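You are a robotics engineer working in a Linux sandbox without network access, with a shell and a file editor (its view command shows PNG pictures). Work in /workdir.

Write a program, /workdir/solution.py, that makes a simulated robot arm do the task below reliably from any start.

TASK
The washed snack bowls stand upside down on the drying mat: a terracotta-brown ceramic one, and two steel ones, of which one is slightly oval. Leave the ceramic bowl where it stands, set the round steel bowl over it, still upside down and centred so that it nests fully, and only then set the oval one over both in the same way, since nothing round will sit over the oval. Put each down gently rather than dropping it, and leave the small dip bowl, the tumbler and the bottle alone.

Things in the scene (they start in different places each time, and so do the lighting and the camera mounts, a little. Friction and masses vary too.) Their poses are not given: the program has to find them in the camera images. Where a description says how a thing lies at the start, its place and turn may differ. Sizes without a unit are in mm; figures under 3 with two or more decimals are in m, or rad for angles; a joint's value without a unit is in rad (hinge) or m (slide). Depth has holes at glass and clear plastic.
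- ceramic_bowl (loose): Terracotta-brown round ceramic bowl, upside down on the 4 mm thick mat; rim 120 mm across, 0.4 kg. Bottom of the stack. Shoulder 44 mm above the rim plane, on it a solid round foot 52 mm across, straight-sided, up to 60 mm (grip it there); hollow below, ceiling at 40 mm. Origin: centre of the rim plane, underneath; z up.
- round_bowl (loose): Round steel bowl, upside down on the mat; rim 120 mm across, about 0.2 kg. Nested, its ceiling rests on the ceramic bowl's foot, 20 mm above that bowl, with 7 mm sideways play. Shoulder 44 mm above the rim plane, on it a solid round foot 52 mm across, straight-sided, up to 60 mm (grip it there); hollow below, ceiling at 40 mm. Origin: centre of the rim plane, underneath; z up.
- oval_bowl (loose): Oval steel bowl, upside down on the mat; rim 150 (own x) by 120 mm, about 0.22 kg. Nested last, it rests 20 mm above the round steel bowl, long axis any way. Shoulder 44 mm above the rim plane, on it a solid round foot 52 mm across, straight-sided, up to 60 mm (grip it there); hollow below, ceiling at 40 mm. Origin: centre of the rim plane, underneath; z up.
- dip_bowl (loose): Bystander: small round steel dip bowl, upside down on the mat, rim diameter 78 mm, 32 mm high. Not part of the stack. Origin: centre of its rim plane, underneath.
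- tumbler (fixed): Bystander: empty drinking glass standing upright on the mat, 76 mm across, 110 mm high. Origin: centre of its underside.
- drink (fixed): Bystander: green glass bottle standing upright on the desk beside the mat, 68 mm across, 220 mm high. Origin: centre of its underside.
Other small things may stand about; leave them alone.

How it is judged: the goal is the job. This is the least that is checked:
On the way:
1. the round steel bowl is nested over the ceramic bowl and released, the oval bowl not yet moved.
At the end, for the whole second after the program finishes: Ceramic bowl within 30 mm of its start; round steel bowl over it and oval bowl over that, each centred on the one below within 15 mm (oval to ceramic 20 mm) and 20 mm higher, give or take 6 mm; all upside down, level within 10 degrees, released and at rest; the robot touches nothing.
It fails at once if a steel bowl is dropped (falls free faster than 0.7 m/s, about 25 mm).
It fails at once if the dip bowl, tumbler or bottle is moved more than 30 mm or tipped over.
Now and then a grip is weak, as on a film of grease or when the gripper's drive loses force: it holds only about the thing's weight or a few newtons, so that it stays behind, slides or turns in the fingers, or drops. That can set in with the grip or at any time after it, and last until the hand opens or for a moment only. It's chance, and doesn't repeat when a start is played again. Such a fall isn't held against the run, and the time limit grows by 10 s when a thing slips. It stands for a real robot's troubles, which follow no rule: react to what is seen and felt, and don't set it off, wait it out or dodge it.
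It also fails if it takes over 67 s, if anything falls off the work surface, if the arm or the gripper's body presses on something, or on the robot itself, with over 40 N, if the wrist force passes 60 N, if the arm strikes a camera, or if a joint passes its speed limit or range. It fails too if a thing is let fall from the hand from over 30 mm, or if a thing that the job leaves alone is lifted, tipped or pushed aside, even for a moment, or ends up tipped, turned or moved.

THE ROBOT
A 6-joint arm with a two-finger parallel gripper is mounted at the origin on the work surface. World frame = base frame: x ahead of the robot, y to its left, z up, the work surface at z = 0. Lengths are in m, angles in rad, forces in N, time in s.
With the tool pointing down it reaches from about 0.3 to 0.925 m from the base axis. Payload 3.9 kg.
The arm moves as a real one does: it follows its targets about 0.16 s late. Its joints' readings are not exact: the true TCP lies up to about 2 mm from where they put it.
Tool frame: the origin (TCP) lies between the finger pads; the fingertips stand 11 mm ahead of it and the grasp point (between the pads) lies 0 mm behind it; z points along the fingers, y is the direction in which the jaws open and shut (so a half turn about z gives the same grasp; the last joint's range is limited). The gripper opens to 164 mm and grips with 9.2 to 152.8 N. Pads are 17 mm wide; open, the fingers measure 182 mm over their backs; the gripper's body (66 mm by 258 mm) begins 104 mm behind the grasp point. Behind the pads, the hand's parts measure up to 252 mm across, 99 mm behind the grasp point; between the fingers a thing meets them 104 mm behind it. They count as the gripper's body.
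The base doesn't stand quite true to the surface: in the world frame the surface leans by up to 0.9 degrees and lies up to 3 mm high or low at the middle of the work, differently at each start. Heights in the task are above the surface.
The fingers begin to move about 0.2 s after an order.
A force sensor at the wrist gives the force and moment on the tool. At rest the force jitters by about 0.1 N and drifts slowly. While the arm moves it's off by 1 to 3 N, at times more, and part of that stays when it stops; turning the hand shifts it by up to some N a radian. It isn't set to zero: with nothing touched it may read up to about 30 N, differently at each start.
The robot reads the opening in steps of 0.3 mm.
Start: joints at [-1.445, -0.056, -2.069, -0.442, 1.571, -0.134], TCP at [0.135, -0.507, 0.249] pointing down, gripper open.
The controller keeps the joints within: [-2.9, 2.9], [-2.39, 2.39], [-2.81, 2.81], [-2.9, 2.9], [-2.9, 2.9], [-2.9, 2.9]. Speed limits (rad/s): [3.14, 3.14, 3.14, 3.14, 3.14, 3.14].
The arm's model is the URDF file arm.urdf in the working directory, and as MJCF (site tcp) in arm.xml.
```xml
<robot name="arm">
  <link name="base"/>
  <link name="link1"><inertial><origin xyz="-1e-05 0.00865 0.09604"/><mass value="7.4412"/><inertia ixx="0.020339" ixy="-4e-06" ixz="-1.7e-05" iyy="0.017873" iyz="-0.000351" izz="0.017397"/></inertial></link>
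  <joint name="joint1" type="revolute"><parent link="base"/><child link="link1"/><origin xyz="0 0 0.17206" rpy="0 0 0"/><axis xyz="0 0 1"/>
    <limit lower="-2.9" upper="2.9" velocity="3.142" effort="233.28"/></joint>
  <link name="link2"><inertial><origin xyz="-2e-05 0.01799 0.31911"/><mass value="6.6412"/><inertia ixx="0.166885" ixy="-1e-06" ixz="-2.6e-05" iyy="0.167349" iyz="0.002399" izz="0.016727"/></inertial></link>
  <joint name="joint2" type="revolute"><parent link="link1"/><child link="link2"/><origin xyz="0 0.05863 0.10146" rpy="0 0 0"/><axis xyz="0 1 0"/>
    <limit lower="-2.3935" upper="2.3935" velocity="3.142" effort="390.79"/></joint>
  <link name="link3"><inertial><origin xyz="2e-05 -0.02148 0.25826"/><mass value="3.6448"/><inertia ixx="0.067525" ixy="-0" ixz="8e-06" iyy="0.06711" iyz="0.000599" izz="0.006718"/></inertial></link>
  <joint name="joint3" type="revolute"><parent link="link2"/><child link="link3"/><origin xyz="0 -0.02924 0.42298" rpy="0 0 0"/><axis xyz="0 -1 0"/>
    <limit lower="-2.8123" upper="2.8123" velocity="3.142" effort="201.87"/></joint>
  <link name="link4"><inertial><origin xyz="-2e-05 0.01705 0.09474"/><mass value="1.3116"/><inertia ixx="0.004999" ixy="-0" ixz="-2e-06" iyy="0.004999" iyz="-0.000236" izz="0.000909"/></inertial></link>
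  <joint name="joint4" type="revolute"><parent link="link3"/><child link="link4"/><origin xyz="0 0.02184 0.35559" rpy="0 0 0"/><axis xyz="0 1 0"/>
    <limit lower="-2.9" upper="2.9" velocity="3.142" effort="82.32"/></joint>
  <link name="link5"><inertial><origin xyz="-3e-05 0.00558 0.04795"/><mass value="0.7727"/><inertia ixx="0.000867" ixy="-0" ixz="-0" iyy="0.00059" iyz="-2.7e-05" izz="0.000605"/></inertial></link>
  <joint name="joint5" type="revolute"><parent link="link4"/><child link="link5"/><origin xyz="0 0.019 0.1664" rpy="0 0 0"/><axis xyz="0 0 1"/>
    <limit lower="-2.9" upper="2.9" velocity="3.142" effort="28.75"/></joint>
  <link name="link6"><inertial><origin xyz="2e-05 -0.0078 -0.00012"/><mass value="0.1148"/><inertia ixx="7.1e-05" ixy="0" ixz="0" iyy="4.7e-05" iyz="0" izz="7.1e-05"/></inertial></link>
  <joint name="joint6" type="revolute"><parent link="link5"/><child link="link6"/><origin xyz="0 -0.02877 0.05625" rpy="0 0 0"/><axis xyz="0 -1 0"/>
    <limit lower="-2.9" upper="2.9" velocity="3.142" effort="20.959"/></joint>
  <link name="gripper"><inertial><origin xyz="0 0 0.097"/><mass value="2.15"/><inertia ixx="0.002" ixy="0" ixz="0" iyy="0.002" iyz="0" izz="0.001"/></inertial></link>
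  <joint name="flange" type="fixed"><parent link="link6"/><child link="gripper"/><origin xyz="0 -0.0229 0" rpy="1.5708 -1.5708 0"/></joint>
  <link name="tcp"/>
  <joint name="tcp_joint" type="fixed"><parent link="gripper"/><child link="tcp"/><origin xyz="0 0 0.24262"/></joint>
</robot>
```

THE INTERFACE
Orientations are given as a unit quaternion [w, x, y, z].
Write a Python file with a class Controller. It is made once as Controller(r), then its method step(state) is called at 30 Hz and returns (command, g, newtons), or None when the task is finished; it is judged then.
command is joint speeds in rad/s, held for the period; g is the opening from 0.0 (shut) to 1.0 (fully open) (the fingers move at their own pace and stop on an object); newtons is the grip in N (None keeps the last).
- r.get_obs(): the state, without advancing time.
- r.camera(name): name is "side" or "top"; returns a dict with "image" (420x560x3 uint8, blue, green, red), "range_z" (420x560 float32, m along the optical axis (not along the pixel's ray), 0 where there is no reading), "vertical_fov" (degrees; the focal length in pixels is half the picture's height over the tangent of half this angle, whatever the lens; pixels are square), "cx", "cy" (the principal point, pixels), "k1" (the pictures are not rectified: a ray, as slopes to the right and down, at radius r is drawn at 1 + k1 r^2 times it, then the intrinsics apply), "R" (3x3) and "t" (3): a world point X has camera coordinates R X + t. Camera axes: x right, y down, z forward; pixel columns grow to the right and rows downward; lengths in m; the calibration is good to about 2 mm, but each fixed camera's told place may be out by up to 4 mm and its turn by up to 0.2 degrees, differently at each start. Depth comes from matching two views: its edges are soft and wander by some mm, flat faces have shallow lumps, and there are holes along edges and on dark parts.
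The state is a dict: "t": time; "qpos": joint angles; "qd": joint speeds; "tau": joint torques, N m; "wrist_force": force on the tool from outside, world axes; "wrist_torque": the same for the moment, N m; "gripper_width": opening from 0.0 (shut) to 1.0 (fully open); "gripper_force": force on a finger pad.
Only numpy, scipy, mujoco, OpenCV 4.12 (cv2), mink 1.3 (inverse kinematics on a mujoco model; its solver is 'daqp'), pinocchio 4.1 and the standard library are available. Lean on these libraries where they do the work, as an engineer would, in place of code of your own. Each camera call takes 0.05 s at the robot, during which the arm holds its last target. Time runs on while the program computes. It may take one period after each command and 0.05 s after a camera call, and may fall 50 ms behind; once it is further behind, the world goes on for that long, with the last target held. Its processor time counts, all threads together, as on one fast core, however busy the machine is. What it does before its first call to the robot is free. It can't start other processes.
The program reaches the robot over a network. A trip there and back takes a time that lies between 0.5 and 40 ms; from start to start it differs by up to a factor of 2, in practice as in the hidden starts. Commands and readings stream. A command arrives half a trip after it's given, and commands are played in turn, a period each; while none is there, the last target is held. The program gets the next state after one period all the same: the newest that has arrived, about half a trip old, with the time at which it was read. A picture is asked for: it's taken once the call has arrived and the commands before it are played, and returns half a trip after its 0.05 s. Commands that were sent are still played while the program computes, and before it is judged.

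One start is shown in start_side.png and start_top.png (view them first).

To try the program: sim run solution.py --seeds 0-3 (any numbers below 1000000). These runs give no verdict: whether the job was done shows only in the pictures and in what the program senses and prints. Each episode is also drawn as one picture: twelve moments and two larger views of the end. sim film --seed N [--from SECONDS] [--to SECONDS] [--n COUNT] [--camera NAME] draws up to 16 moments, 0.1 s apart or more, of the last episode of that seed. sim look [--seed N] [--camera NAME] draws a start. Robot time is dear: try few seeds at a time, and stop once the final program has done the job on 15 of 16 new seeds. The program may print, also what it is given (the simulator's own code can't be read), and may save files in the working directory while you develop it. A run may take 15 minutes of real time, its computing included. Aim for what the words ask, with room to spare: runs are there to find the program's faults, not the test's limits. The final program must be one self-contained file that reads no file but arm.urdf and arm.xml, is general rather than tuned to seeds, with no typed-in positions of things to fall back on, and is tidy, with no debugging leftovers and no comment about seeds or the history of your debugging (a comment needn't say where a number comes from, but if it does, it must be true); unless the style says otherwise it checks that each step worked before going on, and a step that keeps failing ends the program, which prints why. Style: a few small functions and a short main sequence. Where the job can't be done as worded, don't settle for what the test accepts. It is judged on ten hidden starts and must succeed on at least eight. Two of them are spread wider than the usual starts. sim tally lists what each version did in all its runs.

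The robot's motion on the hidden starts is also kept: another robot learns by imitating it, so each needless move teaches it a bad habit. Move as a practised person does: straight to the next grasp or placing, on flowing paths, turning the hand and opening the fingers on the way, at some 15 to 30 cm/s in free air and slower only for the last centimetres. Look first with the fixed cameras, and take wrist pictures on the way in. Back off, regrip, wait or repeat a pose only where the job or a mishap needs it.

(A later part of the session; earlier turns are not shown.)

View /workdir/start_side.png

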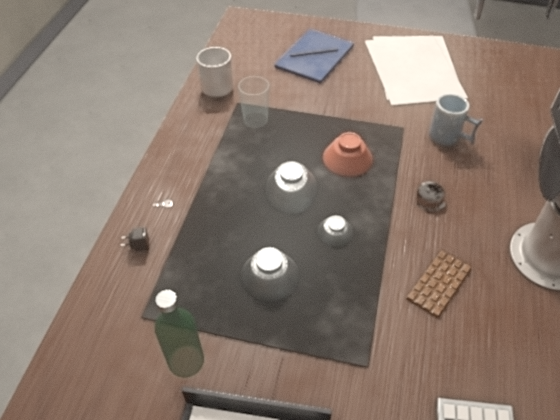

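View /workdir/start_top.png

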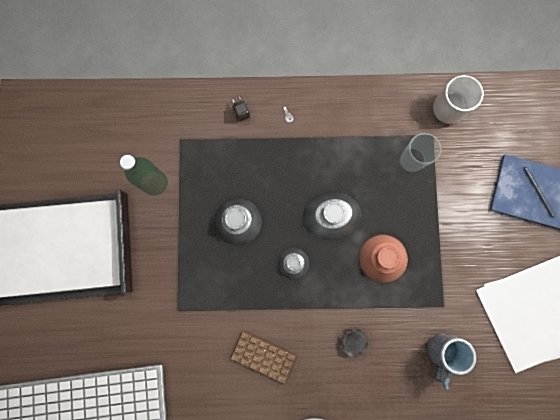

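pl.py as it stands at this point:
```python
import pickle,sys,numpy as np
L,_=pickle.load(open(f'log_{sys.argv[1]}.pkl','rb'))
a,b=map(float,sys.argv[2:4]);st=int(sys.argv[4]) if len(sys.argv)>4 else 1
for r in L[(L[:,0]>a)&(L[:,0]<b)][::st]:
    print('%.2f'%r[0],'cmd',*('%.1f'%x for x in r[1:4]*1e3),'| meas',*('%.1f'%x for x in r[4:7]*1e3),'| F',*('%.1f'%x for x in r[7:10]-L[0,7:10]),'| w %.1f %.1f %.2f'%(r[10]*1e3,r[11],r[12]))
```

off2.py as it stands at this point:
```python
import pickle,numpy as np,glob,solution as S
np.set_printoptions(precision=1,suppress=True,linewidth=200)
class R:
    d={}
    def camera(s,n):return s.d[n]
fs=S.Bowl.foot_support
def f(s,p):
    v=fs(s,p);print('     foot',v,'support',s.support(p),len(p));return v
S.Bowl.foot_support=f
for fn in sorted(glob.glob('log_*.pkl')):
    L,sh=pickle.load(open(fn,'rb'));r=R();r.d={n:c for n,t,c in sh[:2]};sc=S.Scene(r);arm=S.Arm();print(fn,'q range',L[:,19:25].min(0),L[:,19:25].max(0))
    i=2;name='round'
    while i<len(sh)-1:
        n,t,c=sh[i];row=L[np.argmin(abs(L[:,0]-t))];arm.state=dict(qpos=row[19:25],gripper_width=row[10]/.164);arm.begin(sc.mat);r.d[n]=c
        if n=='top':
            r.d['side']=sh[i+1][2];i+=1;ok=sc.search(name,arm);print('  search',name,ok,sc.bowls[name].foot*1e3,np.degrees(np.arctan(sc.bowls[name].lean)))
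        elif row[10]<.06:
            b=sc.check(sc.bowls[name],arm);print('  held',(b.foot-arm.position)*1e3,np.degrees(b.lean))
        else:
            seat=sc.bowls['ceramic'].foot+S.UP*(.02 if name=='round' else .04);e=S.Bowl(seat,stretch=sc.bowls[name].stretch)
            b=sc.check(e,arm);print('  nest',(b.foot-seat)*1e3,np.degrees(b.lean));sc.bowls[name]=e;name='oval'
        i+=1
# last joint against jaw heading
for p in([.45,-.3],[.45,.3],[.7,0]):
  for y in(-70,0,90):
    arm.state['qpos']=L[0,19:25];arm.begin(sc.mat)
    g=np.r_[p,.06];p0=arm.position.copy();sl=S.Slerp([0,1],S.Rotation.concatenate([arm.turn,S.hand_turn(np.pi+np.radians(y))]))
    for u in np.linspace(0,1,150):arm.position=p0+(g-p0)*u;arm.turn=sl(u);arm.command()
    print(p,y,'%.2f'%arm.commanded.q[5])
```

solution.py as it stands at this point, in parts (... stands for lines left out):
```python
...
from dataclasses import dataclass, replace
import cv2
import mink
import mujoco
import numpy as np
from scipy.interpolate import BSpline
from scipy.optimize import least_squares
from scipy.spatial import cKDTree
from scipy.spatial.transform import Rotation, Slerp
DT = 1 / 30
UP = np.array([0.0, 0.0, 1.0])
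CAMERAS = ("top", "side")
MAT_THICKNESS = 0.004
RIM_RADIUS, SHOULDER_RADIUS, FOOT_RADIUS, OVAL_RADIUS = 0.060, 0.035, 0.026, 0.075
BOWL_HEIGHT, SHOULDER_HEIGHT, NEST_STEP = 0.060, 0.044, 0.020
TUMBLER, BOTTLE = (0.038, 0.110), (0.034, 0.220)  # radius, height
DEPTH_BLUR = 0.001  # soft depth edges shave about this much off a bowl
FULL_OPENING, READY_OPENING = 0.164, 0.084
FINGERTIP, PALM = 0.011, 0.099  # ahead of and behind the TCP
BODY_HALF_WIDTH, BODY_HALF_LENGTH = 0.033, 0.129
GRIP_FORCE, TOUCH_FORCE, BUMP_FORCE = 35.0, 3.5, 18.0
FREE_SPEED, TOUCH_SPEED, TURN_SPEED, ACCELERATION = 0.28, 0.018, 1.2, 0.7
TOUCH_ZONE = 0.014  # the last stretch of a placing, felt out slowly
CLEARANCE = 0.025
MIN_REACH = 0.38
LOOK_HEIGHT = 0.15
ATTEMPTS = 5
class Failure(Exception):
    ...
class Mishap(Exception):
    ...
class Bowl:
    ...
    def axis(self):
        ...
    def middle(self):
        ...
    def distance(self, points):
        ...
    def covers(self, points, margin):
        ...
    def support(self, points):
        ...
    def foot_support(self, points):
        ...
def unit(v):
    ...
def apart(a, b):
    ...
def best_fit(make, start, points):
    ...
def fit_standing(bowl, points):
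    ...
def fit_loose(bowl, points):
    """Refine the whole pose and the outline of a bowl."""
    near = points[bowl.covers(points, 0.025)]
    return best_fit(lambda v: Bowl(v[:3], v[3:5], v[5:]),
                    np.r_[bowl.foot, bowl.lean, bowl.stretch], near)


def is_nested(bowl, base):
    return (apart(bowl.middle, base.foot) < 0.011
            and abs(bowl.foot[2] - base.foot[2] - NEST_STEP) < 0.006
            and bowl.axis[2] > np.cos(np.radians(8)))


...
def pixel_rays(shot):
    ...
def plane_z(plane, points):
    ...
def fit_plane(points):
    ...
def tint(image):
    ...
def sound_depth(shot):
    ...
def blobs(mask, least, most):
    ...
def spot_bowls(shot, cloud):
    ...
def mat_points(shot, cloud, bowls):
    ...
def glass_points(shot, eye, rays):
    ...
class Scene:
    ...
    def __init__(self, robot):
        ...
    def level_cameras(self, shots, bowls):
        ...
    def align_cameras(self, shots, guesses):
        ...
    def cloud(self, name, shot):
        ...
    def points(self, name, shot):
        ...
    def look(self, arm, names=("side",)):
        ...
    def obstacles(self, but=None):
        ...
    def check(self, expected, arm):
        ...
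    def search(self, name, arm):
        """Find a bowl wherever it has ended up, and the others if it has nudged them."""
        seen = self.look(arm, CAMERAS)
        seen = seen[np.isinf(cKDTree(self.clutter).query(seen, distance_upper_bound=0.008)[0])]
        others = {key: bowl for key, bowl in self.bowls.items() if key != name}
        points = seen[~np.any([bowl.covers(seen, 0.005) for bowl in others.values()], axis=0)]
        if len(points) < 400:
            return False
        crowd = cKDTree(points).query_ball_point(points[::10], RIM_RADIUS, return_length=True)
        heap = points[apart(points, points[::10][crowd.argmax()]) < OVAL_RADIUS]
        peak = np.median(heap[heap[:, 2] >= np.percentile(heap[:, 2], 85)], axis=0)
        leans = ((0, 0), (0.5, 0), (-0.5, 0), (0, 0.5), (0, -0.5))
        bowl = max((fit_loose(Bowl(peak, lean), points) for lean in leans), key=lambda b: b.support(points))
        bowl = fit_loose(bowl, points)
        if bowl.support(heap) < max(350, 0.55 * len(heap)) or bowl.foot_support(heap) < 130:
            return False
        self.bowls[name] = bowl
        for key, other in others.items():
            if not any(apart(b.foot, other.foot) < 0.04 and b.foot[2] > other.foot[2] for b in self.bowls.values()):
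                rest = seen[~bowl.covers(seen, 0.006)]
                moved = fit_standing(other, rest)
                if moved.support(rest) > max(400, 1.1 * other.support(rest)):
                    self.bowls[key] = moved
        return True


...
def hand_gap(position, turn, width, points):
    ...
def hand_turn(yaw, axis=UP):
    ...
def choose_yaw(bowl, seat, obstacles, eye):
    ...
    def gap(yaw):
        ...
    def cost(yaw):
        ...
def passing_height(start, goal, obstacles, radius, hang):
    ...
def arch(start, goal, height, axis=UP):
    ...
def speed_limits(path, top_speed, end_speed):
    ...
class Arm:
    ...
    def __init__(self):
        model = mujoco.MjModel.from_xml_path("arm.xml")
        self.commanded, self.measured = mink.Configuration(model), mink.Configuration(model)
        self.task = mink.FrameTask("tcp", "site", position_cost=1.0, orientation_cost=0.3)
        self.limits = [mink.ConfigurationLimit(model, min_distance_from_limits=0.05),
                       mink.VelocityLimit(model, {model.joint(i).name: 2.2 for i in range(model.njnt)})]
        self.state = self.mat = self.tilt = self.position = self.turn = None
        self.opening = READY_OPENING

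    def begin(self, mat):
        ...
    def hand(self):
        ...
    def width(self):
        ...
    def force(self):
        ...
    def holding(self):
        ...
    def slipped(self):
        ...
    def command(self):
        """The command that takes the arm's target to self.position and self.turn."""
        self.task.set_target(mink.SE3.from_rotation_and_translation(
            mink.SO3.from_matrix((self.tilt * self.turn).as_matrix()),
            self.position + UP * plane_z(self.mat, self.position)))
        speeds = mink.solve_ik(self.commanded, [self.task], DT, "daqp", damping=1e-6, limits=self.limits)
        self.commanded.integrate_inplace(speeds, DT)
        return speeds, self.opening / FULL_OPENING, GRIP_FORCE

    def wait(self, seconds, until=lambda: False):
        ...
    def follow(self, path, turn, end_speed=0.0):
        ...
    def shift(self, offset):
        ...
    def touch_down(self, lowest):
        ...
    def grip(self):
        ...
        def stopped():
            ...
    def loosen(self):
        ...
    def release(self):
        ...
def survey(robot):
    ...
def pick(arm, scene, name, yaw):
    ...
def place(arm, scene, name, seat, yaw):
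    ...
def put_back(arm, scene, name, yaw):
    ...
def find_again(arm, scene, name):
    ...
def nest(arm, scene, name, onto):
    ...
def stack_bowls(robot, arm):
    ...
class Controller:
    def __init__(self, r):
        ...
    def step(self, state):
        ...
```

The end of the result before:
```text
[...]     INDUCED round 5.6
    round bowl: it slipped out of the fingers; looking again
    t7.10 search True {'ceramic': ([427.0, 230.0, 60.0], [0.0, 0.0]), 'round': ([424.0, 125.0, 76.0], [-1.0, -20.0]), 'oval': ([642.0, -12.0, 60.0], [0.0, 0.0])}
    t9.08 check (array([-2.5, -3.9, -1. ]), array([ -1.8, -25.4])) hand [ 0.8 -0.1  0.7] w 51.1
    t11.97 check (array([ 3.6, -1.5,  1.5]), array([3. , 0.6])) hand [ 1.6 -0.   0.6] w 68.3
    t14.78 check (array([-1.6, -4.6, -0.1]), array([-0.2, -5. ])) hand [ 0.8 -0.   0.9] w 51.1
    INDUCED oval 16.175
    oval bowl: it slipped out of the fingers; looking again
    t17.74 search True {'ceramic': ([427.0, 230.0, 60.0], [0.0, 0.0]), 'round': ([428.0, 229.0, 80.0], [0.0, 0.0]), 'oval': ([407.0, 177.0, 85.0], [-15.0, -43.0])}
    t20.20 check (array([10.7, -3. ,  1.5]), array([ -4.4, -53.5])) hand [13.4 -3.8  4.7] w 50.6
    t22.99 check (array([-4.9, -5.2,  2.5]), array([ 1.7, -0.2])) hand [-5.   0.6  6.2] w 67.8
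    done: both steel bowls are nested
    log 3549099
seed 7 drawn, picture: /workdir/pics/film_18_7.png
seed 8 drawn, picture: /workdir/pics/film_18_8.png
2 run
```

```bash
cd /workdir; python3 pl.py 6678701 18.6 20.0 1; echo; python3 pl.py 3549099 19 20.6 2; python3 -c "
import pickle,numpy as np
np.set_printoptions(precision=2,suppress=True)
L,_=pickle.load(open('log_3549099.pkl','rb'));print(L[:,19:25].min(0),L[:,19:25].max(0))"; sim film --seed 4 --from 17.6 --to 20.0 --n 16 --camera side;  python3 -c "
import cv2,numpy as np,glob,os
a=cv2.imread(max(glob.glob('pics/part*'),key=os.path.getmtime))
t=[cv2.resize(a[r*225+100:r*225+190,c*300+80:c*300+170],None,fx=3,fy=3,interpolation=cv2.INTER_CUBIC) for r in range(4) for c in range(4)]
cv2.imwrite('a.png',np.vstack([np.hstack(t[i*4:i*4+4]) for i in range(4)]))"
```

View /workdir/a.png

```text
18.61 cmd 608.3 254.4 136.5 | meas 610.5 248.6 147.2 | F -0.5 0.7 1.6 | w 84.0 0.0 0.51
18.64 cmd 608.5 253.5 134.0 | meas 610.1 251.0 146.5 | F -0.6 1.4 1.7 | w 84.0 0.0 0.51
18.68 cmd 608.6 252.4 131.5 | meas 609.7 252.8 145.1 | F -1.4 2.1 1.4 | w 84.0 0.0 0.51
18.71 cmd 608.8 251.2 129.0 | meas 609.3 253.9 143.1 | F -0.6 1.9 1.2 | w 84.0 0.0 0.51
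18.74 cmd 609.0 249.9 126.6 | meas 609.0 254.4 140.9 | F -0.9 2.1 0.6 | w 84.0 0.0 0.51
18.77 cmd 609.2 248.6 124.2 | meas 608.8 254.4 138.4 | F -0.8 1.9 -0.2 | w 84.0 0.0 0.51
18.81 cmd 609.4 247.3 121.8 | meas 608.7 254.1 135.9 | F -1.1 1.8 -0.8 | w 84.0 0.0 0.51
18.84 cmd 609.6 245.9 119.4 | meas 608.7 253.5 133.4 | F -0.6 2.7 -1.0 | w 84.0 0.0 0.51
18.88 cmd 609.9 244.6 117.0 | meas 608.7 252.6 130.9 | F -0.7 1.9 0.0 | w 84.0 0.0 0.51
18.91 cmd 610.1 243.3 114.6 | meas 608.8 251.7 128.5 | F -0.6 2.8 -0.4 | w 84.0 0.0 0.51
18.94 cmd 610.3 242.0 112.2 | meas 609.0 250.7 126.1 | F -0.2 2.5 -0.6 | w 84.0 0.0 0.51
18.98 cmd 610.5 240.7 109.8 | meas 609.1 249.6 123.7 | F -0.3 2.8 -0.7 | w 84.0 0.0 0.51
19.01 cmd 610.7 239.4 107.4 | meas 609.4 248.4 121.4 | F 0.1 2.8 -0.8 | w 84.0 0.0 0.51
19.04 cmd 610.9 238.1 105.0 | meas 609.6 247.2 119.1 | F 0.1 2.7 0.0 | w 84.0 0.0 0.51
19.07 cmd 611.1 236.8 102.6 | meas 609.9 245.9 116.8 | F 0.3 1.1 -1.2 | w 84.0 0.0 0.51
19.11 cmd 611.3 235.4 100.2 | meas 610.4 244.9 114.8 | F -0.4 2.1 -0.9 | w 84.0 0.0 0.51
19.14 cmd 611.5 234.4 98.2 | meas 610.9 243.8 112.8 | F 0.1 2.1 0.1 | w 84.0 0.0 0.51
19.18 cmd 611.6 233.5 96.6 | meas 611.3 242.5 110.5 | F 0.1 2.2 -0.2 | w 84.0 0.0 0.51
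19.21 cmd 611.7 232.8 95.3 | meas 611.5 241.0 108.1 | F -0.5 1.5 0.0 | w 84.0 0.0 0.51
19.24 cmd 611.8 232.2 94.3 | meas 611.7 239.5 105.7 | F -0.6 1.6 -0.4 | w 84.0 0.0 0.51
19.27 cmd 611.8 232.0 94.0 | meas 611.8 238.1 103.4 | F -0.3 1.4 -0.9 | w 84.0 0.0 0.51
19.31 cmd 611.9 231.9 93.7 | meas 611.9 236.7 101.2 | F 0.0 0.8 -0.8 | w 84.0 0.0 0.51
19.34 cmd 611.9 231.9 93.7 | meas 612.0 235.6 99.4 | F -0.1 1.2 -0.5 | w 84.0 0.0 0.51
19.38 cmd 611.9 231.9 93.7 | meas 612.0 234.6 97.8 | F -0.4 1.2 -0.8 | w 84.0 0.0 0.00
19.41 cmd 611.9 231.9 93.7 | meas 612.1 233.8 96.6 | F -0.5 1.1 -0.9 | w 84.0 0.0 0.00
19.44 cmd 611.9 231.9 93.7 | meas 612.2 233.3 95.8 | F -0.7 1.3 -0.8 | w 84.0 0.0 0.00
19.48 cmd 611.9 231.9 93.7 | meas 612.2 232.9 95.3 | F -0.2 1.3 -0.8 | w 84.0 0.0 0.00
19.51 cmd 611.9 231.9 93.7 | meas 612.3 232.7 95.0 | F -0.4 1.4 -0.5 | w 84.0 0.0 0.00
19.54 cmd 611.9 231.9 93.7 | meas 612.4 232.5 94.8 | F -0.3 1.6 -0.4 | w 84.0 0.0 0.00
19.57 cmd 611.9 231.9 93.7 | meas 612.4 232.4 94.7 | F -0.3 1.7 -0.2 | w 84.0 0.0 0.00
19.61 cmd 611.9 231.9 93.7 | meas 612.5 232.4 94.6 | F -0.2 1.6 -0.3 | w 83.0 0.0 0.00
19.64 cmd 611.9 231.9 93.7 | meas 612.5 232.3 94.6 | F -0.3 1.7 -0.4 | w 79.9 0.0 0.00
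19.68 cmd 611.9 231.9 93.7 | meas 612.5 232.3 94.5 | F -0.2 1.7 -0.2 | w 75.8 0.0 0.00
19.71 cmd 611.9 231.9 93.7 | meas 612.4 232.3 94.5 | F -1.0 3.4 -0.2 | w 71.4 0.6 0.00
19.74 cmd 611.9 231.9 93.7 | meas 612.4 232.3 94.4 | F -0.3 1.6 -0.3 | w 66.5 0.0 0.00
19.77 cmd 611.9 231.9 93.7 | meas 612.4 232.2 94.4 | F -0.4 1.6 -0.3 | w 61.9 0.0 0.00
19.81 cmd 611.9 231.9 93.7 | meas 612.4 232.2 94.4 | F 0.2 1.8 0.5 | w 57.0 0.4 0.00
19.84 cmd 611.9 231.9 93.7 | meas 612.6 232.1 94.5 | F -0.4 1.6 2.6 | w 51.9 2.4 0.00
19.88 cmd 611.9 231.9 93.7 | meas 612.7 232.1 94.6 | F -1.3 2.7 4.2 | w 47.0 3.8 0.00
19.91 cmd 611.9 231.9 93.7 | meas 612.8 232.1 94.8 | F -1.1 2.5 9.2 | w 42.1 7.6 0.00
19.94 cmd 611.9 231.9 93.7 | meas 613.4 231.8 95.3 | F -1.2 4.2 17.2 | w 37.3 13.8 0.00
19.98 cmd 611.9 231.9 93.7 | meas 614.0 231.8 95.8 | F -2.5 5.7 22.0 | w 32.4 18.7 0.00

19.03 cmd 398.0 146.2 118.2 | meas 397.8 142.7 132.7 | F -2.6 -2.6 0.1 | w 84.0 0.0 0.51
19.10 cmd 399.5 151.2 112.7 | meas 398.1 141.2 128.8 | F -2.9 -2.0 -0.8 | w 84.0 0.0 0.51
19.17 cmd 400.9 156.2 107.3 | meas 400.0 142.0 124.9 | F -2.2 -1.6 -2.2 | w 84.0 0.0 0.51
19.23 cmd 402.4 161.3 101.9 | meas 402.9 144.3 120.9 | F -1.2 -0.3 -2.5 | w 84.0 0.0 0.51
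19.30 cmd 403.9 166.3 96.5 | meas 406.1 147.5 116.7 | F -0.7 -0.4 -1.5 | w 84.0 0.0 0.51
19.37 cmd 405.2 171.0 91.6 | meas 409.3 151.5 112.1 | F -0.2 0.5 -1.2 | w 84.0 0.0 0.51
19.43 cmd 406.1 174.2 88.2 | meas 412.2 156.1 107.2 | F -0.9 0.7 -0.8 | w 84.0 0.0 0.51
19.50 cmd 406.8 176.3 85.9 | meas 415.0 160.8 102.1 | F -0.2 1.2 -2.0 | w 84.0 0.0 0.51
19.57 cmd 407.1 177.3 84.8 | meas 417.2 164.9 97.7 | F -0.3 1.2 -2.4 | w 84.0 0.0 0.51
19.63 cmd 407.1 177.5 84.7 | meas 418.8 168.2 94.1 | F -1.0 1.5 -1.5 | w 84.0 0.0 0.00
19.70 cmd 407.1 177.5 84.7 | meas 419.9 170.4 91.8 | F -0.6 1.9 -1.6 | w 84.0 0.0 0.00
19.77 cmd 407.1 177.5 84.7 | meas 420.4 171.7 90.5 | F -0.7 0.9 -1.7 | w 84.0 0.0 0.00
19.83 cmd 407.1 177.5 84.7 | meas 420.6 172.5 89.9 | F -0.8 1.0 -1.4 | w 84.0 0.0 0.00
19.90 cmd 407.1 177.5 84.7 | meas 420.6 172.9 89.7 | F -1.5 0.5 -0.9 | w 79.9 0.3 0.00
19.97 cmd 407.1 177.5 84.7 | meas 420.6 173.2 89.5 | F -1.8 0.3 -1.0 | w 71.4 0.4 0.00
20.03 cmd 407.1 177.5 84.7 | meas 420.5 173.4 89.4 | F -1.4 0.7 -1.1 | w 61.9 0.2 0.00
20.10 cmd 407.1 177.5 84.7 | meas 420.5 173.5 89.4 | F -1.6 0.8 -0.9 | w 51.9 0.9 0.00
20.17 cmd 407.1 177.5 84.7 | meas 420.5 173.6 89.4 | F -1.7 -0.0 -0.2 | w 50.6 35.0 0.00
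20.29 cmd 407.1 177.5 87.0 | meas 420.5 173.7 89.4 | F -1.4 -0.4 0.7 | w 50.6 35.0 0.00
20.36 cmd 407.1 177.5 92.5 | meas 420.5 173.7 89.4 | F -1.2 -0.5 -0.9 | w 50.6 35.0 0.00
20.43 cmd 407.1 177.5 101.0 | meas 420.1 173.8 90.2 | F -0.7 0.6 -4.3 | w 50.6 34.9 0.00
20.49 cmd 407.1 177.5 112.3 | meas 419.4 174.0 93.4 | F -1.1 0.9 -4.8 | w 50.6 34.9 0.00
20.56 cmd 407.1 177.5 124.1 | meas 418.4 174.2 99.3 | F -0.4 0.4 -4.7 | w 50.6 34.9 0.00
[-1.45 -0.31 -2.76 -1.45  1.57 -0.13] [ 0.35  0.5  -1.92 -0.26  2.33  2.09]
picture: /workdir/pics/part_2_4.png
```

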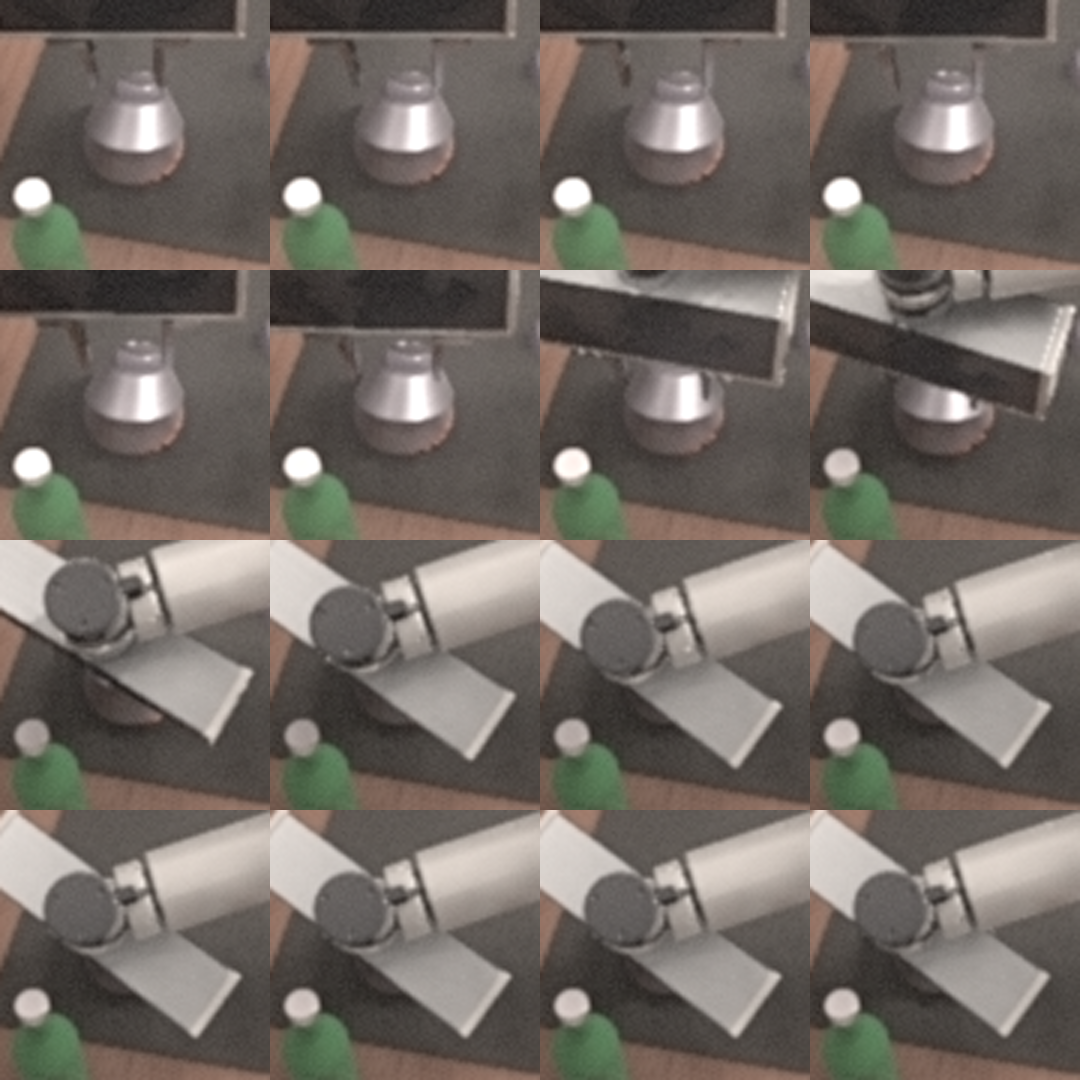

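```bash
cd /workdir; sed -i 's/orientation_cost=0.3)/orientation_cost=0.06)/; s/damping=1e-6/damping=1e-8/' solution.py; cp log_*.pkl data/; cat > off3.py <<'E'
import pickle,numpy as np,glob,cv2,solution as S
np.set_printoptions(precision=1,suppress=True,linewidth=200)
class R:
    def camera(s,n):return s.d[n]
fl=S.fit_loose
def f(b,p):
    global PP;PP=p
    o=fl(b,p);print('     ',o.foot*1e3,np.degrees(np.arctan(o.lean)),'str %.1f'%(np.hypot(*o.stretch)*2e3),o.support(p),o.foot_support(p),len(p));return o
S.fit_loose=f
for fn in ['data/log_6678701.pkl']:
    L,sh=pickle.load(open(fn,'rb'));r=R();r.d={n:c for n,t,c in sh[:2]};sc=S.Scene(r);arm=S.Arm()
    sc.bowls['round']=S.Bowl(sc.bowls['ceramic'].foot+S.UP*.02)
    for i,(n,t,c) in enumerate(sh):
        if n=='top' and 17<t<18:
            row=L[np.argmin(abs(L[:,0]-t))];arm.state=dict(qpos=row[19:25],gripper_width=row[10]/.164);arm.begin(sc.mat);r.d={'top':c,'side':sh[i+1][2]}
            print(sc.search('oval',arm))
            im=np.zeros((500,1500,3),'u1');q=(PP-sc.bowls['ceramic'].foot)*2500
            for k,(a,b) in enumerate([(0,1),(1,2),(0,2)]):
                for p in q[np.abs(q).max(1)<245]: cv2.circle(im,(int(k*500+250+p[a]),int(250-p[b])),1,(255,255,255),-1)
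            s=r.d['side'];z=cv2.applyColorMap(np.clip(sc.cloud('side',s)[...,2]/.15*255,0,255).astype('u1'),cv2.COLORMAP_TURBO)
            cv2.imwrite('a.png',np.vstack([im,np.hstack([cv2.resize(x,(500,500)) for x in(s['image'][200:320,170:290],z[200:320,170:290],c['image'][130:270,150:290])])]))
E
python3 off3.py
```

View /workdir/a.png

```text
      [610.7 218.5 102.5] [-6.8 16. ] str 5.5 1441 43 3222
      [617.8 217.6 101.9] [ 0.1 16.2] str 6.2 1593 112 3222
      [617.4 222.4  98.9] [ 0.9 21. ] str 7.0 1777 224 3222
      [611.2 227.6  95.6] [-6.4 26.7] str 6.9 1839 289 3222
      [619.8 226.1  97.1] [ 3.7 24.4] str 7.1 1813 269 3222
      [610.9 229.7  95. ] [-6.4 26.9] str 9.2 1797 290 3222
True
```

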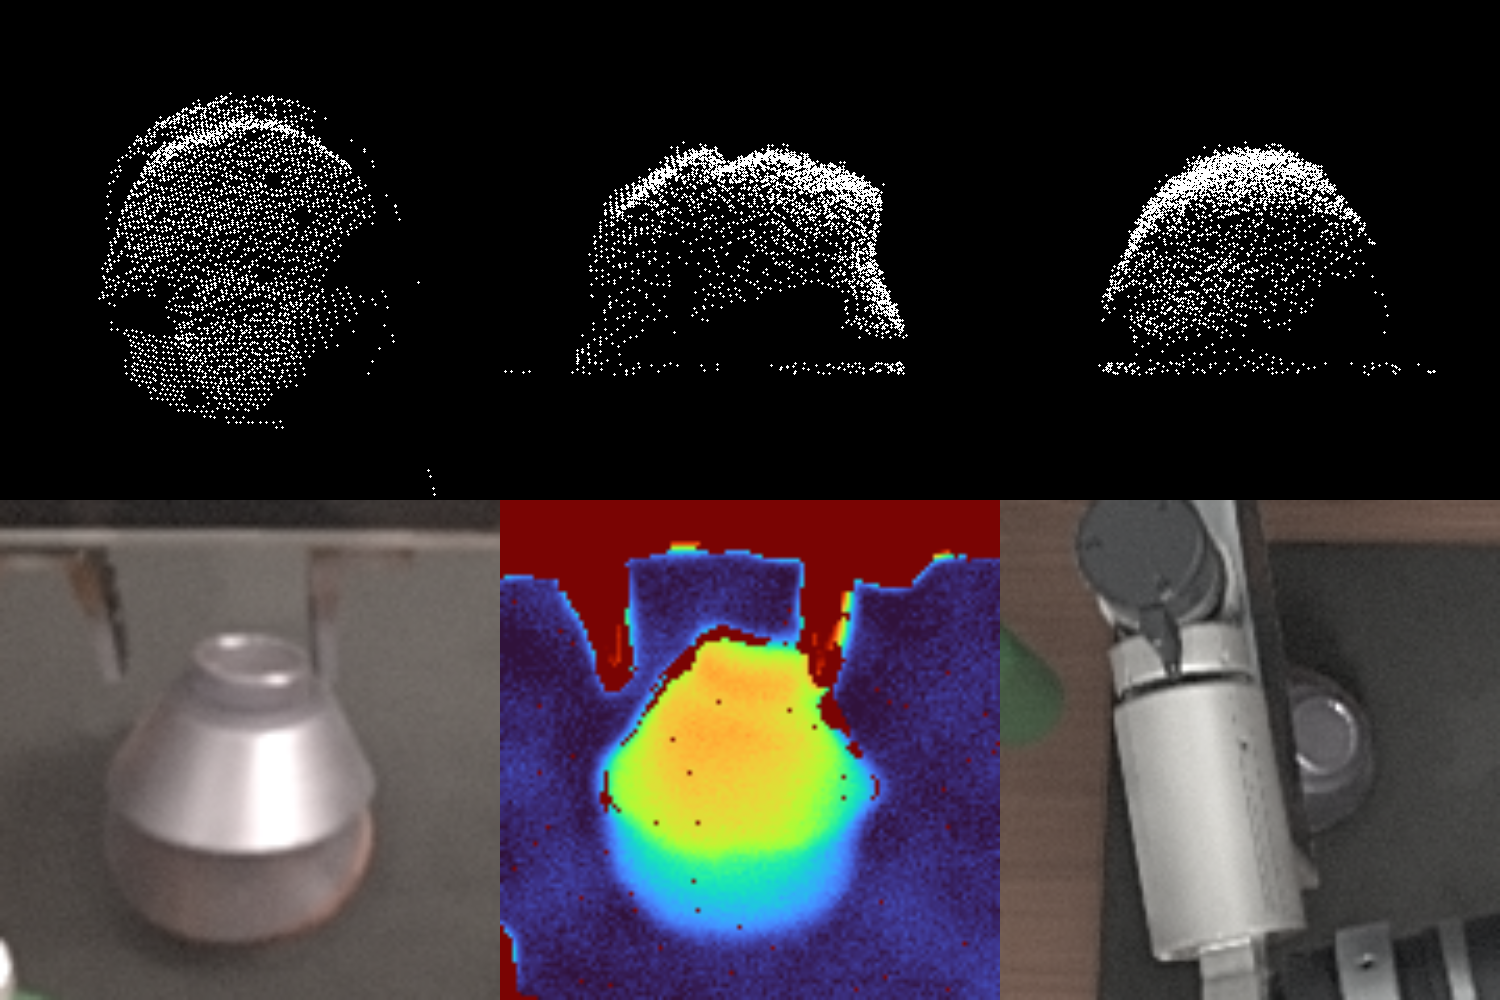

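```bash
cd /workdir; python3 - <<'E'
s=open('solution.py').read()
a=s.index("        crowd = cKDTree");b=s.index("        self.bowls[name] = bowl\n        for key")
s=s[:s.index("        if len(points) < 400:")]+'''        bowl = fit_fallen(points)
        if bowl is None:
            return False
'''+s[b:]
s=s.replace('''def is_nested(''','''def fit_fallen(points):
    """The bowl, leaning any way, that makes the largest heap among the points; None if unsure."""
    if len(points) < 400:
        return None
    crowd = cKDTree(points).query_ball_point(points[::10], RIM_RADIUS, return_length=True)
    heap = points[apart(points, points[::10][crowd.argmax()]) < OVAL_RADIUS + 0.01]
    middle = heap.mean(axis=0) - 0.012 * UP
    leans = [(0.0, 0.0)] + [(0.7 * np.cos(a), 0.7 * np.sin(a)) for a in np.radians(np.arange(0, 360, 45))]
    starts = [Bowl(middle + 0.6 * BOWL_HEIGHT * unit(np.r_[lean, 1]), lean) for lean in leans]
    bowl = max((fit_loose(fit_loose(start, points), points) for start in starts), key=lambda b: b.support(points))
    sure = bowl.support(heap) > max(350, 0.55 * len(heap)) and bowl.foot_support(points) > 130
    return bowl if sure else None


def is_nested(''')
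open('solution.py','w').write(s)
E
python3 off3.py; sed -i '/^# last joint/,$d' off2.py; python3 - <<'E'
s=open('/workdir/off2.py').read()
s=s.replace("print('  held',(b.foot-arm.position)*1e3,np.degrees(b.lean))","pass").replace("np.degrees(np.arctan(sc.bowls[name].lean)))\n","np.degrees(np.arctan(sc.bowls[name].lean)))\n            if name=='round' and S.is_nested(sc.bowls[name],sc.bowls['ceramic']):name='oval'\n")
open('/workdir/off2.py','w').write(s)
E
time python3 off2.py
```

```text
      [613.3 229.4  95.2] [-3.5 26.5] str 8.5 1820 303 3222
      [611.4 229.9  95. ] [-5.8 27.2] str 9.0 1818 291 3222
      [619.2 217.3 101.7] [ 1.5 15.7] str 5.9 1625 124 3222
      [616.4 230.   94.8] [-0.1 27.1] str 8.6 1844 314 3222
      [620.7 227.1  96.6] [ 4.6 24.8] str 7.7 1795 273 3222
      [616.2 229.9  94.8] [-0.3 27.1] str 8.6 1858 320 3222
      [611.4 230.8  94.4] [-5.5 28. ] str 9.1 1835 295 3222
      [611.1 230.3  94.7] [-6.2 27.4] str 9.2 1800 295 3222
      [598.6 228.7  92.2] [-21.8  27.6] str 9.1 1626 264 3222
      [607.8 229.8  94.4] [-9.9 26.9] str 8.9 1785 294 3222
      [598.8 208.6 104.1] [-17.6   6.9] str 6.1 1403 2 3222
      [594.2 211.  102.6] [-21.8   9.4] str 5.8 1405 2 3222
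      [595.9 205.5 103. ] [-19.8   4.3] str 7.3 1411 2 3222
      [597.8 211.5 103.3] [-18.4   9.8] str 5.6 1399 2 3222
      [605.  198.8 103.6] [-11.8  -1.6] str 9.4 1427 13 3222
      [604.  208.7 104.3] [-13.1   7.4] str 6.3 1354 2 3222
      [613.5 196.6 103.4] [-4.1 -4.3] str 10.9 1457 57 3222
      [606.  202.9 104.3] [-11.3   2.3] str 7.7 1344 6 3222
True
log_3549099.pkl q range [-1.4 -0.3 -2.8 -1.4  1.6 -0.1] [ 0.3  0.5 -1.9 -0.3  2.3  2.1]
     foot 328 support 2670 3447
  search round True [423.8 125.3  76.4] [ -0.8 -19.8]
  nest [ 3.6 -1.5  1.5] [3.  0.6]
     foot 231 support 2394 2852
  search oval True [406.4 177.   84.1] [-16.3 -44.1]
  nest [-4.3 -5.8  2.5] [ 1.7 -0.2]
log_6333805.pkl q range [-1.4 -0.2 -2.6 -2.   0.8 -0.1] [ 0.2  0.7 -2.  -0.4  1.6  1.5]
     foot 209 support 2034 2584
  search round True [ 510.3 -120.6   81.3] [1.8 3.8]
     foot 420 support 2916 3630
  search oval True [486.3 -65.   83.2] [-19.8  44.7]
  nest [-1.   3.4  0.9] [-2.7  1.5]
log_6678701.pkl q range [-1.4 -0.2 -2.4 -1.7  1.1 -0.1] [ 0.5  0.6 -1.7 -0.4  2.   2.6]
     foot 331 support 2308 2795
  search round True [612.  172.1  78.1] [ -4.5 -22.1]
  nest [-0.4 -1.7 -0.6] [-2.1  0.9]
     foot 319 support 1827 3117
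  search oval True [614.7 231.   94.3] [-2.5 27.7]
     foot 181 support 1430 1759
  search oval True [599.3 159.8  90.9] [-18.1 -25. ]
  nest [-2.6 -4.  -0.4] [-2.5 -3.4]

real	0m2.678s
user	0m3.147s
sys	0m0.104s
```

```bash
cd /workdir; grep -c fit_fallen solution.py; cat > off4.py <<'E'
import pickle,numpy as np,glob,solution as S
np.set_printoptions(precision=1,suppress=True,linewidth=200)
class R:
    def camera(s,n):return s.d[n]
sets=[];ff=S.fit_fallen
def g(p):sets.append(p);return ff(p)
S.fit_fallen=g
for fn in sorted(glob.glob('data/log_*.pkl')):
    L,sh=pickle.load(open(fn,'rb'));r=R();r.d={n:c for n,t,c in sh[:2]};sc=S.Scene(r);arm=S.Arm();name='round'
    for i,(n,t,c) in enumerate(sh):
        if n=='top' and i>1:
            row=L[np.argmin(abs(L[:,0]-t))];arm.state=dict(qpos=row[19:25],gripper_width=row[10]/.164);arm.begin(sc.mat);r.d={'top':c,'side':sh[i+1][2]}
            sc.search(name,arm);name='oval';sc.bowls['round']=S.Bowl(sc.bowls['ceramic'].foot+S.UP*.02)
pickle.dump(sets,open('data/sets.pkl','wb'))
p=sets[-2]
for y in(.16,.17):
  for l in(-.4,-.6,-.8):
    o=S.Bowl(np.array([.613,y,.092]),(0,l),(-.006,0))
    for k in range(3):
        print(o.foot*1e3,np.degrees(np.arctan(o.lean)),'str %.1f'%(np.hypot(*o.stretch)*2e3),o.support(p),o.covers(p,.004).sum(),o.foot_support(p),end=' | ');o=S.fit_loose(o,p)
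    print()
E
python3 off4.py
```

```text
2
[613. 160.  92.] [  0.  -21.8] str 12.0 440 1176 103 | [614.2 166.   89.8] [ -2.1 -31.7] str 14.5 2318 2406 299 | [614.3 165.9  89.8] [ -2.1 -31.7] str 14.5 2319 2403 298 | 
[613. 160.  92.] [  0. -31.] str 12.0 967 1917 79 | [614.4 165.8  89.7] [ -1.9 -31.8] str 14.5 2327 2407 299 | [614.3 165.9  89.8] [ -2.  -31.7] str 14.5 2323 2403 298 | 
[613. 160.  92.] [  0.  -38.7] str 12.0 266 2254 77 | [613.9 165.7  89.5] [ -2.5 -32. ] str 14.9 2332 2422 298 | [614.3 165.9  89.8] [ -2.  -31.7] str 14.5 2319 2403 298 | 
[613. 170.  92.] [  0.  -21.8] str 12.0 1270 1528 290 | [614.2 166.2  90. ] [ -2.2 -31.3] str 14.5 2319 2397 299 | [614.3 165.9  89.8] [ -2.1 -31.7] str 14.5 2318 2402 298 | 
[613. 170.  92.] [  0. -31.] str 12.0 1834 2352 302 | [614.4 165.9  89.8] [ -1.9 -31.7] str 14.5 2326 2404 298 | [614.3 165.9  89.8] [ -2.  -31.7] str 14.5 2323 2403 298 | 
[613. 170.  92.] [  0.  -38.7] str 12.0 280 2206 287 | [614.4 165.9  89.7] [ -1.9 -31.8] str 14.5 2326 2408 298 | [614.3 165.9  89.8] [ -2.  -31.7] str 14.5 2323 2403 298 |
```

```bash
cd /workdir; python3 - <<'E'
s=open('solution.py').read()
a=s.index("    middle = heap.mean(axis=0)");b=s.index("    sure = bowl.support")
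s=s[:a]+'''    starts = sorted(foot_guesses(heap), key=lambda b: np.minimum(abs(b.distance(heap[::4])), 0.015).sum())[:10]
    if not starts:
        return None
    bowl = max((fit_loose(fit_loose(start, points), points) for start in starts), key=lambda b: b.support(points))
'''+s[b:]
s=s.replace('''def fit_fallen(''','''def foot_guesses(heap):
    """For each patch of the heap's upper side, the bowl whose foot it would be."""
    for centre in heap[np.unique(np.floor(heap / 0.012), axis=0, return_index=True)[1]]:
        patch = heap[np.linalg.norm(heap - centre, axis=1) < 0.7 * FOOT_RADIUS]
        if len(patch) > 50:
            normal = np.linalg.eigh(np.cov(patch.T))[1][:, 0]
            if abs(normal[2]) > 0.4:
                yield Bowl(patch.mean(axis=0), normal[:2] / normal[2])


def fit_fallen(''')
s=s.replace("max(350, 0.55 * len(heap))","max(350, 0.6 * len(heap))")
open('solution.py','w').write(s)
E
cat > off5.py <<'E'
import pickle,numpy as np,time,solution as S
np.set_printoptions(precision=1,suppress=True,linewidth=200)
rng=np.random.default_rng(0)
for p in pickle.load(open('data/sets.pkl','rb')):
    for k in range(3):
        q=rng.permutation(p) if k else p;t=time.process_time();o=S.fit_fallen(q)
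        print(None if o is None else (o.foot*1e3,np.degrees(np.arctan(o.lean)),int(o.support(p))),'%.2f'%(time.process_time()-t))
E
OMP_NUM_THREADS=1 OPENBLAS_NUM_THREADS=1 python3 off5.py
```

```text
(array([423.7, 125.3,  76.3]), array([ -0.8, -19.9]), 2670) 0.14
(array([424.1, 124.9,  75.9]), array([ -0.1, -20.7]), 2693) 0.17
(array([423.9, 125. ,  76.2]), array([  0. , -20.3]), 2660) 0.15
(array([406.6, 177. ,  84.1]), array([-16. , -43.8]), 2392) 0.16
(array([406.7, 176.7,  84.5]), array([-15.6, -43.7]), 2394) 0.18
(array([405.3, 177.1,  84.2]), array([-17.3, -43.7]), 2390) 0.18
(array([ 510.3, -120.6,   81.3]), array([1.8, 3.8]), 2034) 0.21
(array([ 511.1, -118.8,   80.4]), array([2.7, 5.3]), 2053) 0.25
(array([ 509.2, -121.4,   81.3]), array([1.2, 3.4]), 2020) 0.24
(array([486. , -65.1,  82.9]), array([-20.1,  44.8]), 2945) 0.18
(array([487. , -64.4,  82.8]), array([-19.1,  45.1]), 2954) 0.18
(array([487.3, -64.7,  83.4]), array([-18.7,  44.9]), 2936) 0.20
(array([611.9, 172.1,  78.2]), array([ -4.6, -22.1]), 2303) 0.16
(array([611.4, 170.9,  77.4]), array([ -5.1, -23. ]), 2307) 0.14
(array([611.8, 171.2,  77.6]), array([ -4.6, -22.8]), 2313) 0.16
(array([610.4, 228.1,  94.8]), array([-6.8, 25.9]), 1861) 0.27
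(array([609.6, 231.5,  92.8]), array([-7.3, 28.8]), 1858) 0.26
(array([595.3, 248.2,  77.4]), array([-29.7,  48.9]), 1875) 0.26
(array([599.6, 160.2,  91.2]), array([-17.9, -24.6]), 1416) 0.19
(array([599.8, 159.8,  91.1]), array([-17.9, -25.1]), 1416) 0.21
(array([601.2, 159.4,  91.6]), array([-16.3, -25.2]), 1413) 0.20
```

```bash
cd /workdir; python3 - <<'E'
s=open('solution.py').read()
s=s.replace('''                yield Bowl(patch.mean(axis=0), normal[:2] / normal[2])
''','''                for stretch in ((0.001, 0.001), (0.007, 0), (-0.007, 0), (0, 0.007), (0, -0.007)):
                    yield Bowl(patch.mean(axis=0), normal[:2] / normal[2], stretch)
''').replace("the bowl whose foot it would be","the round and oval bowls whose foot it could be")
s=s.replace("key=lambda b: np.minimum(abs(b.distance(heap[::4])), 0.015).sum())[:10]","key=lambda b: np.minimum(abs(b.distance(heap[::6])), 0.01).sum())[:20]")
open('solution.py','w').write(s)
E
OMP_NUM_THREADS=1 OPENBLAS_NUM_THREADS=1 python3 off5.py; python3 -c "
import pickle,numpy as np,solution as S
np.set_printoptions(precision=1,suppress=True)
p=pickle.load(open('data/sets.pkl','rb'))[-2];h=p[S.apart(p,(.615,.2))<.09]
for i,b in enumerate(sorted(S.foot_guesses(h),key=lambda b: np.minimum(abs(b.distance(h[::6])), 0.01).sum())):
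    if np.linalg.norm(b.foot-[.614,.166,.09])<.012 and i<150:print(i,b.foot*1e3,np.degrees(np.arctan(b.lean)),b.stretch)
print(i)"
```

```text
(array([423.7, 125.3,  76.3]), array([ -0.8, -19.9]), 2670) 0.33
(array([424.1, 124.9,  75.9]), array([ -0.1, -20.7]), 2693) 0.40
(array([423.4, 125.4,  75.9]), array([ -1.8, -21.2]), 2707) 0.37
(array([406.4, 177. ,  84.1]), array([-16.2, -44.1]), 2393) 0.33
(array([406.7, 176.7,  84.5]), array([-15.6, -43.7]), 2394) 0.37
(array([406.7, 176.7,  84.6]), array([-15.2, -43.5]), 2388) 0.40
(array([ 510.3, -120.6,   81.3]), array([1.8, 3.8]), 2034) 0.46
(array([ 511.1, -118.8,   80.4]), array([2.7, 5.3]), 2053) 0.48
(array([ 509.2, -121.4,   81.3]), array([1.2, 3.4]), 2020) 0.45
(array([485.9, -64.8,  82.7]), array([-20.3,  45.2]), 2943) 0.37
(array([486.1, -64.3,  82.3]), array([-20. ,  45.7]), 2961) 0.34
(array([487.3, -64.7,  83.4]), array([-18.7,  44.9]), 2936) 0.35
(array([611.7, 172.1,  78.1]), array([ -4.8, -22.1]), 2304) 0.31
(array([611.8, 170.9,  77.5]), array([ -4.7, -22.9]), 2309) 0.32
(array([611.8, 171.2,  77.6]), array([ -4.6, -22.8]), 2313) 0.32
(array([614.4, 165.9,  89.8]), array([ -2. , -31.7]), 2323) 0.35
(array([613.4, 165.5,  89.6]), array([ -2.8, -32.3]), 2332) 0.42
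(array([613. , 166.2,  89.7]), array([ -3.1, -31.6]), 2330) 0.42
(array([599.6, 160.2,  91.2]), array([-17.9, -24.6]), 1416) 0.34
(array([601. , 159.7,  91.6]), array([-16.7, -25. ]), 1413) 0.36
(array([601.1, 159.5,  91.6]), array([-16.3, -25.1]), 1413) 0.37
1 [622.1 166.3  88.3] [  1.8 -34.4] (-0.007, 0)
2 [609.6 173.2  91.9] [ -5. -27.] (-0.007, 0)
5 [611.5 161.8  85.2] [ -2.5 -34.7] (-0.007, 0)
6 [623.  173.3  92.7] [  4.3 -29.1] (-0.007, 0)
9 [610.5 166.4  88.7] [ -0.5 -34.7] (0, 0.007)
17 [622.1 161.2  84.9] [  3.4 -34.6] (-0.007, 0)
19 [610.5 166.4  88.7] [ -0.5 -34.7] (-0.007, 0)
24 [612.4 158.   82.6] [ -4.6 -36.4] (-0.007, 0)
37 [609.6 173.2  91.9] [ -5. -27.] (0, 0.007)
60 [622.1 166.3  88.3] [  1.8 -34.4] (0, -0.007)
65 [619.9 158.7  83.3] [  1.5 -35.2] (-0.007, 0)
90 [623.  173.3  92.7] [  4.3 -29.1] (0, 0.007)
107 [623.  173.3  92.7] [  4.3 -29.1] (0, -0.007)
126 [622.1 166.3  88.3] [  1.8 -34.4] (0, 0.007)
779
```

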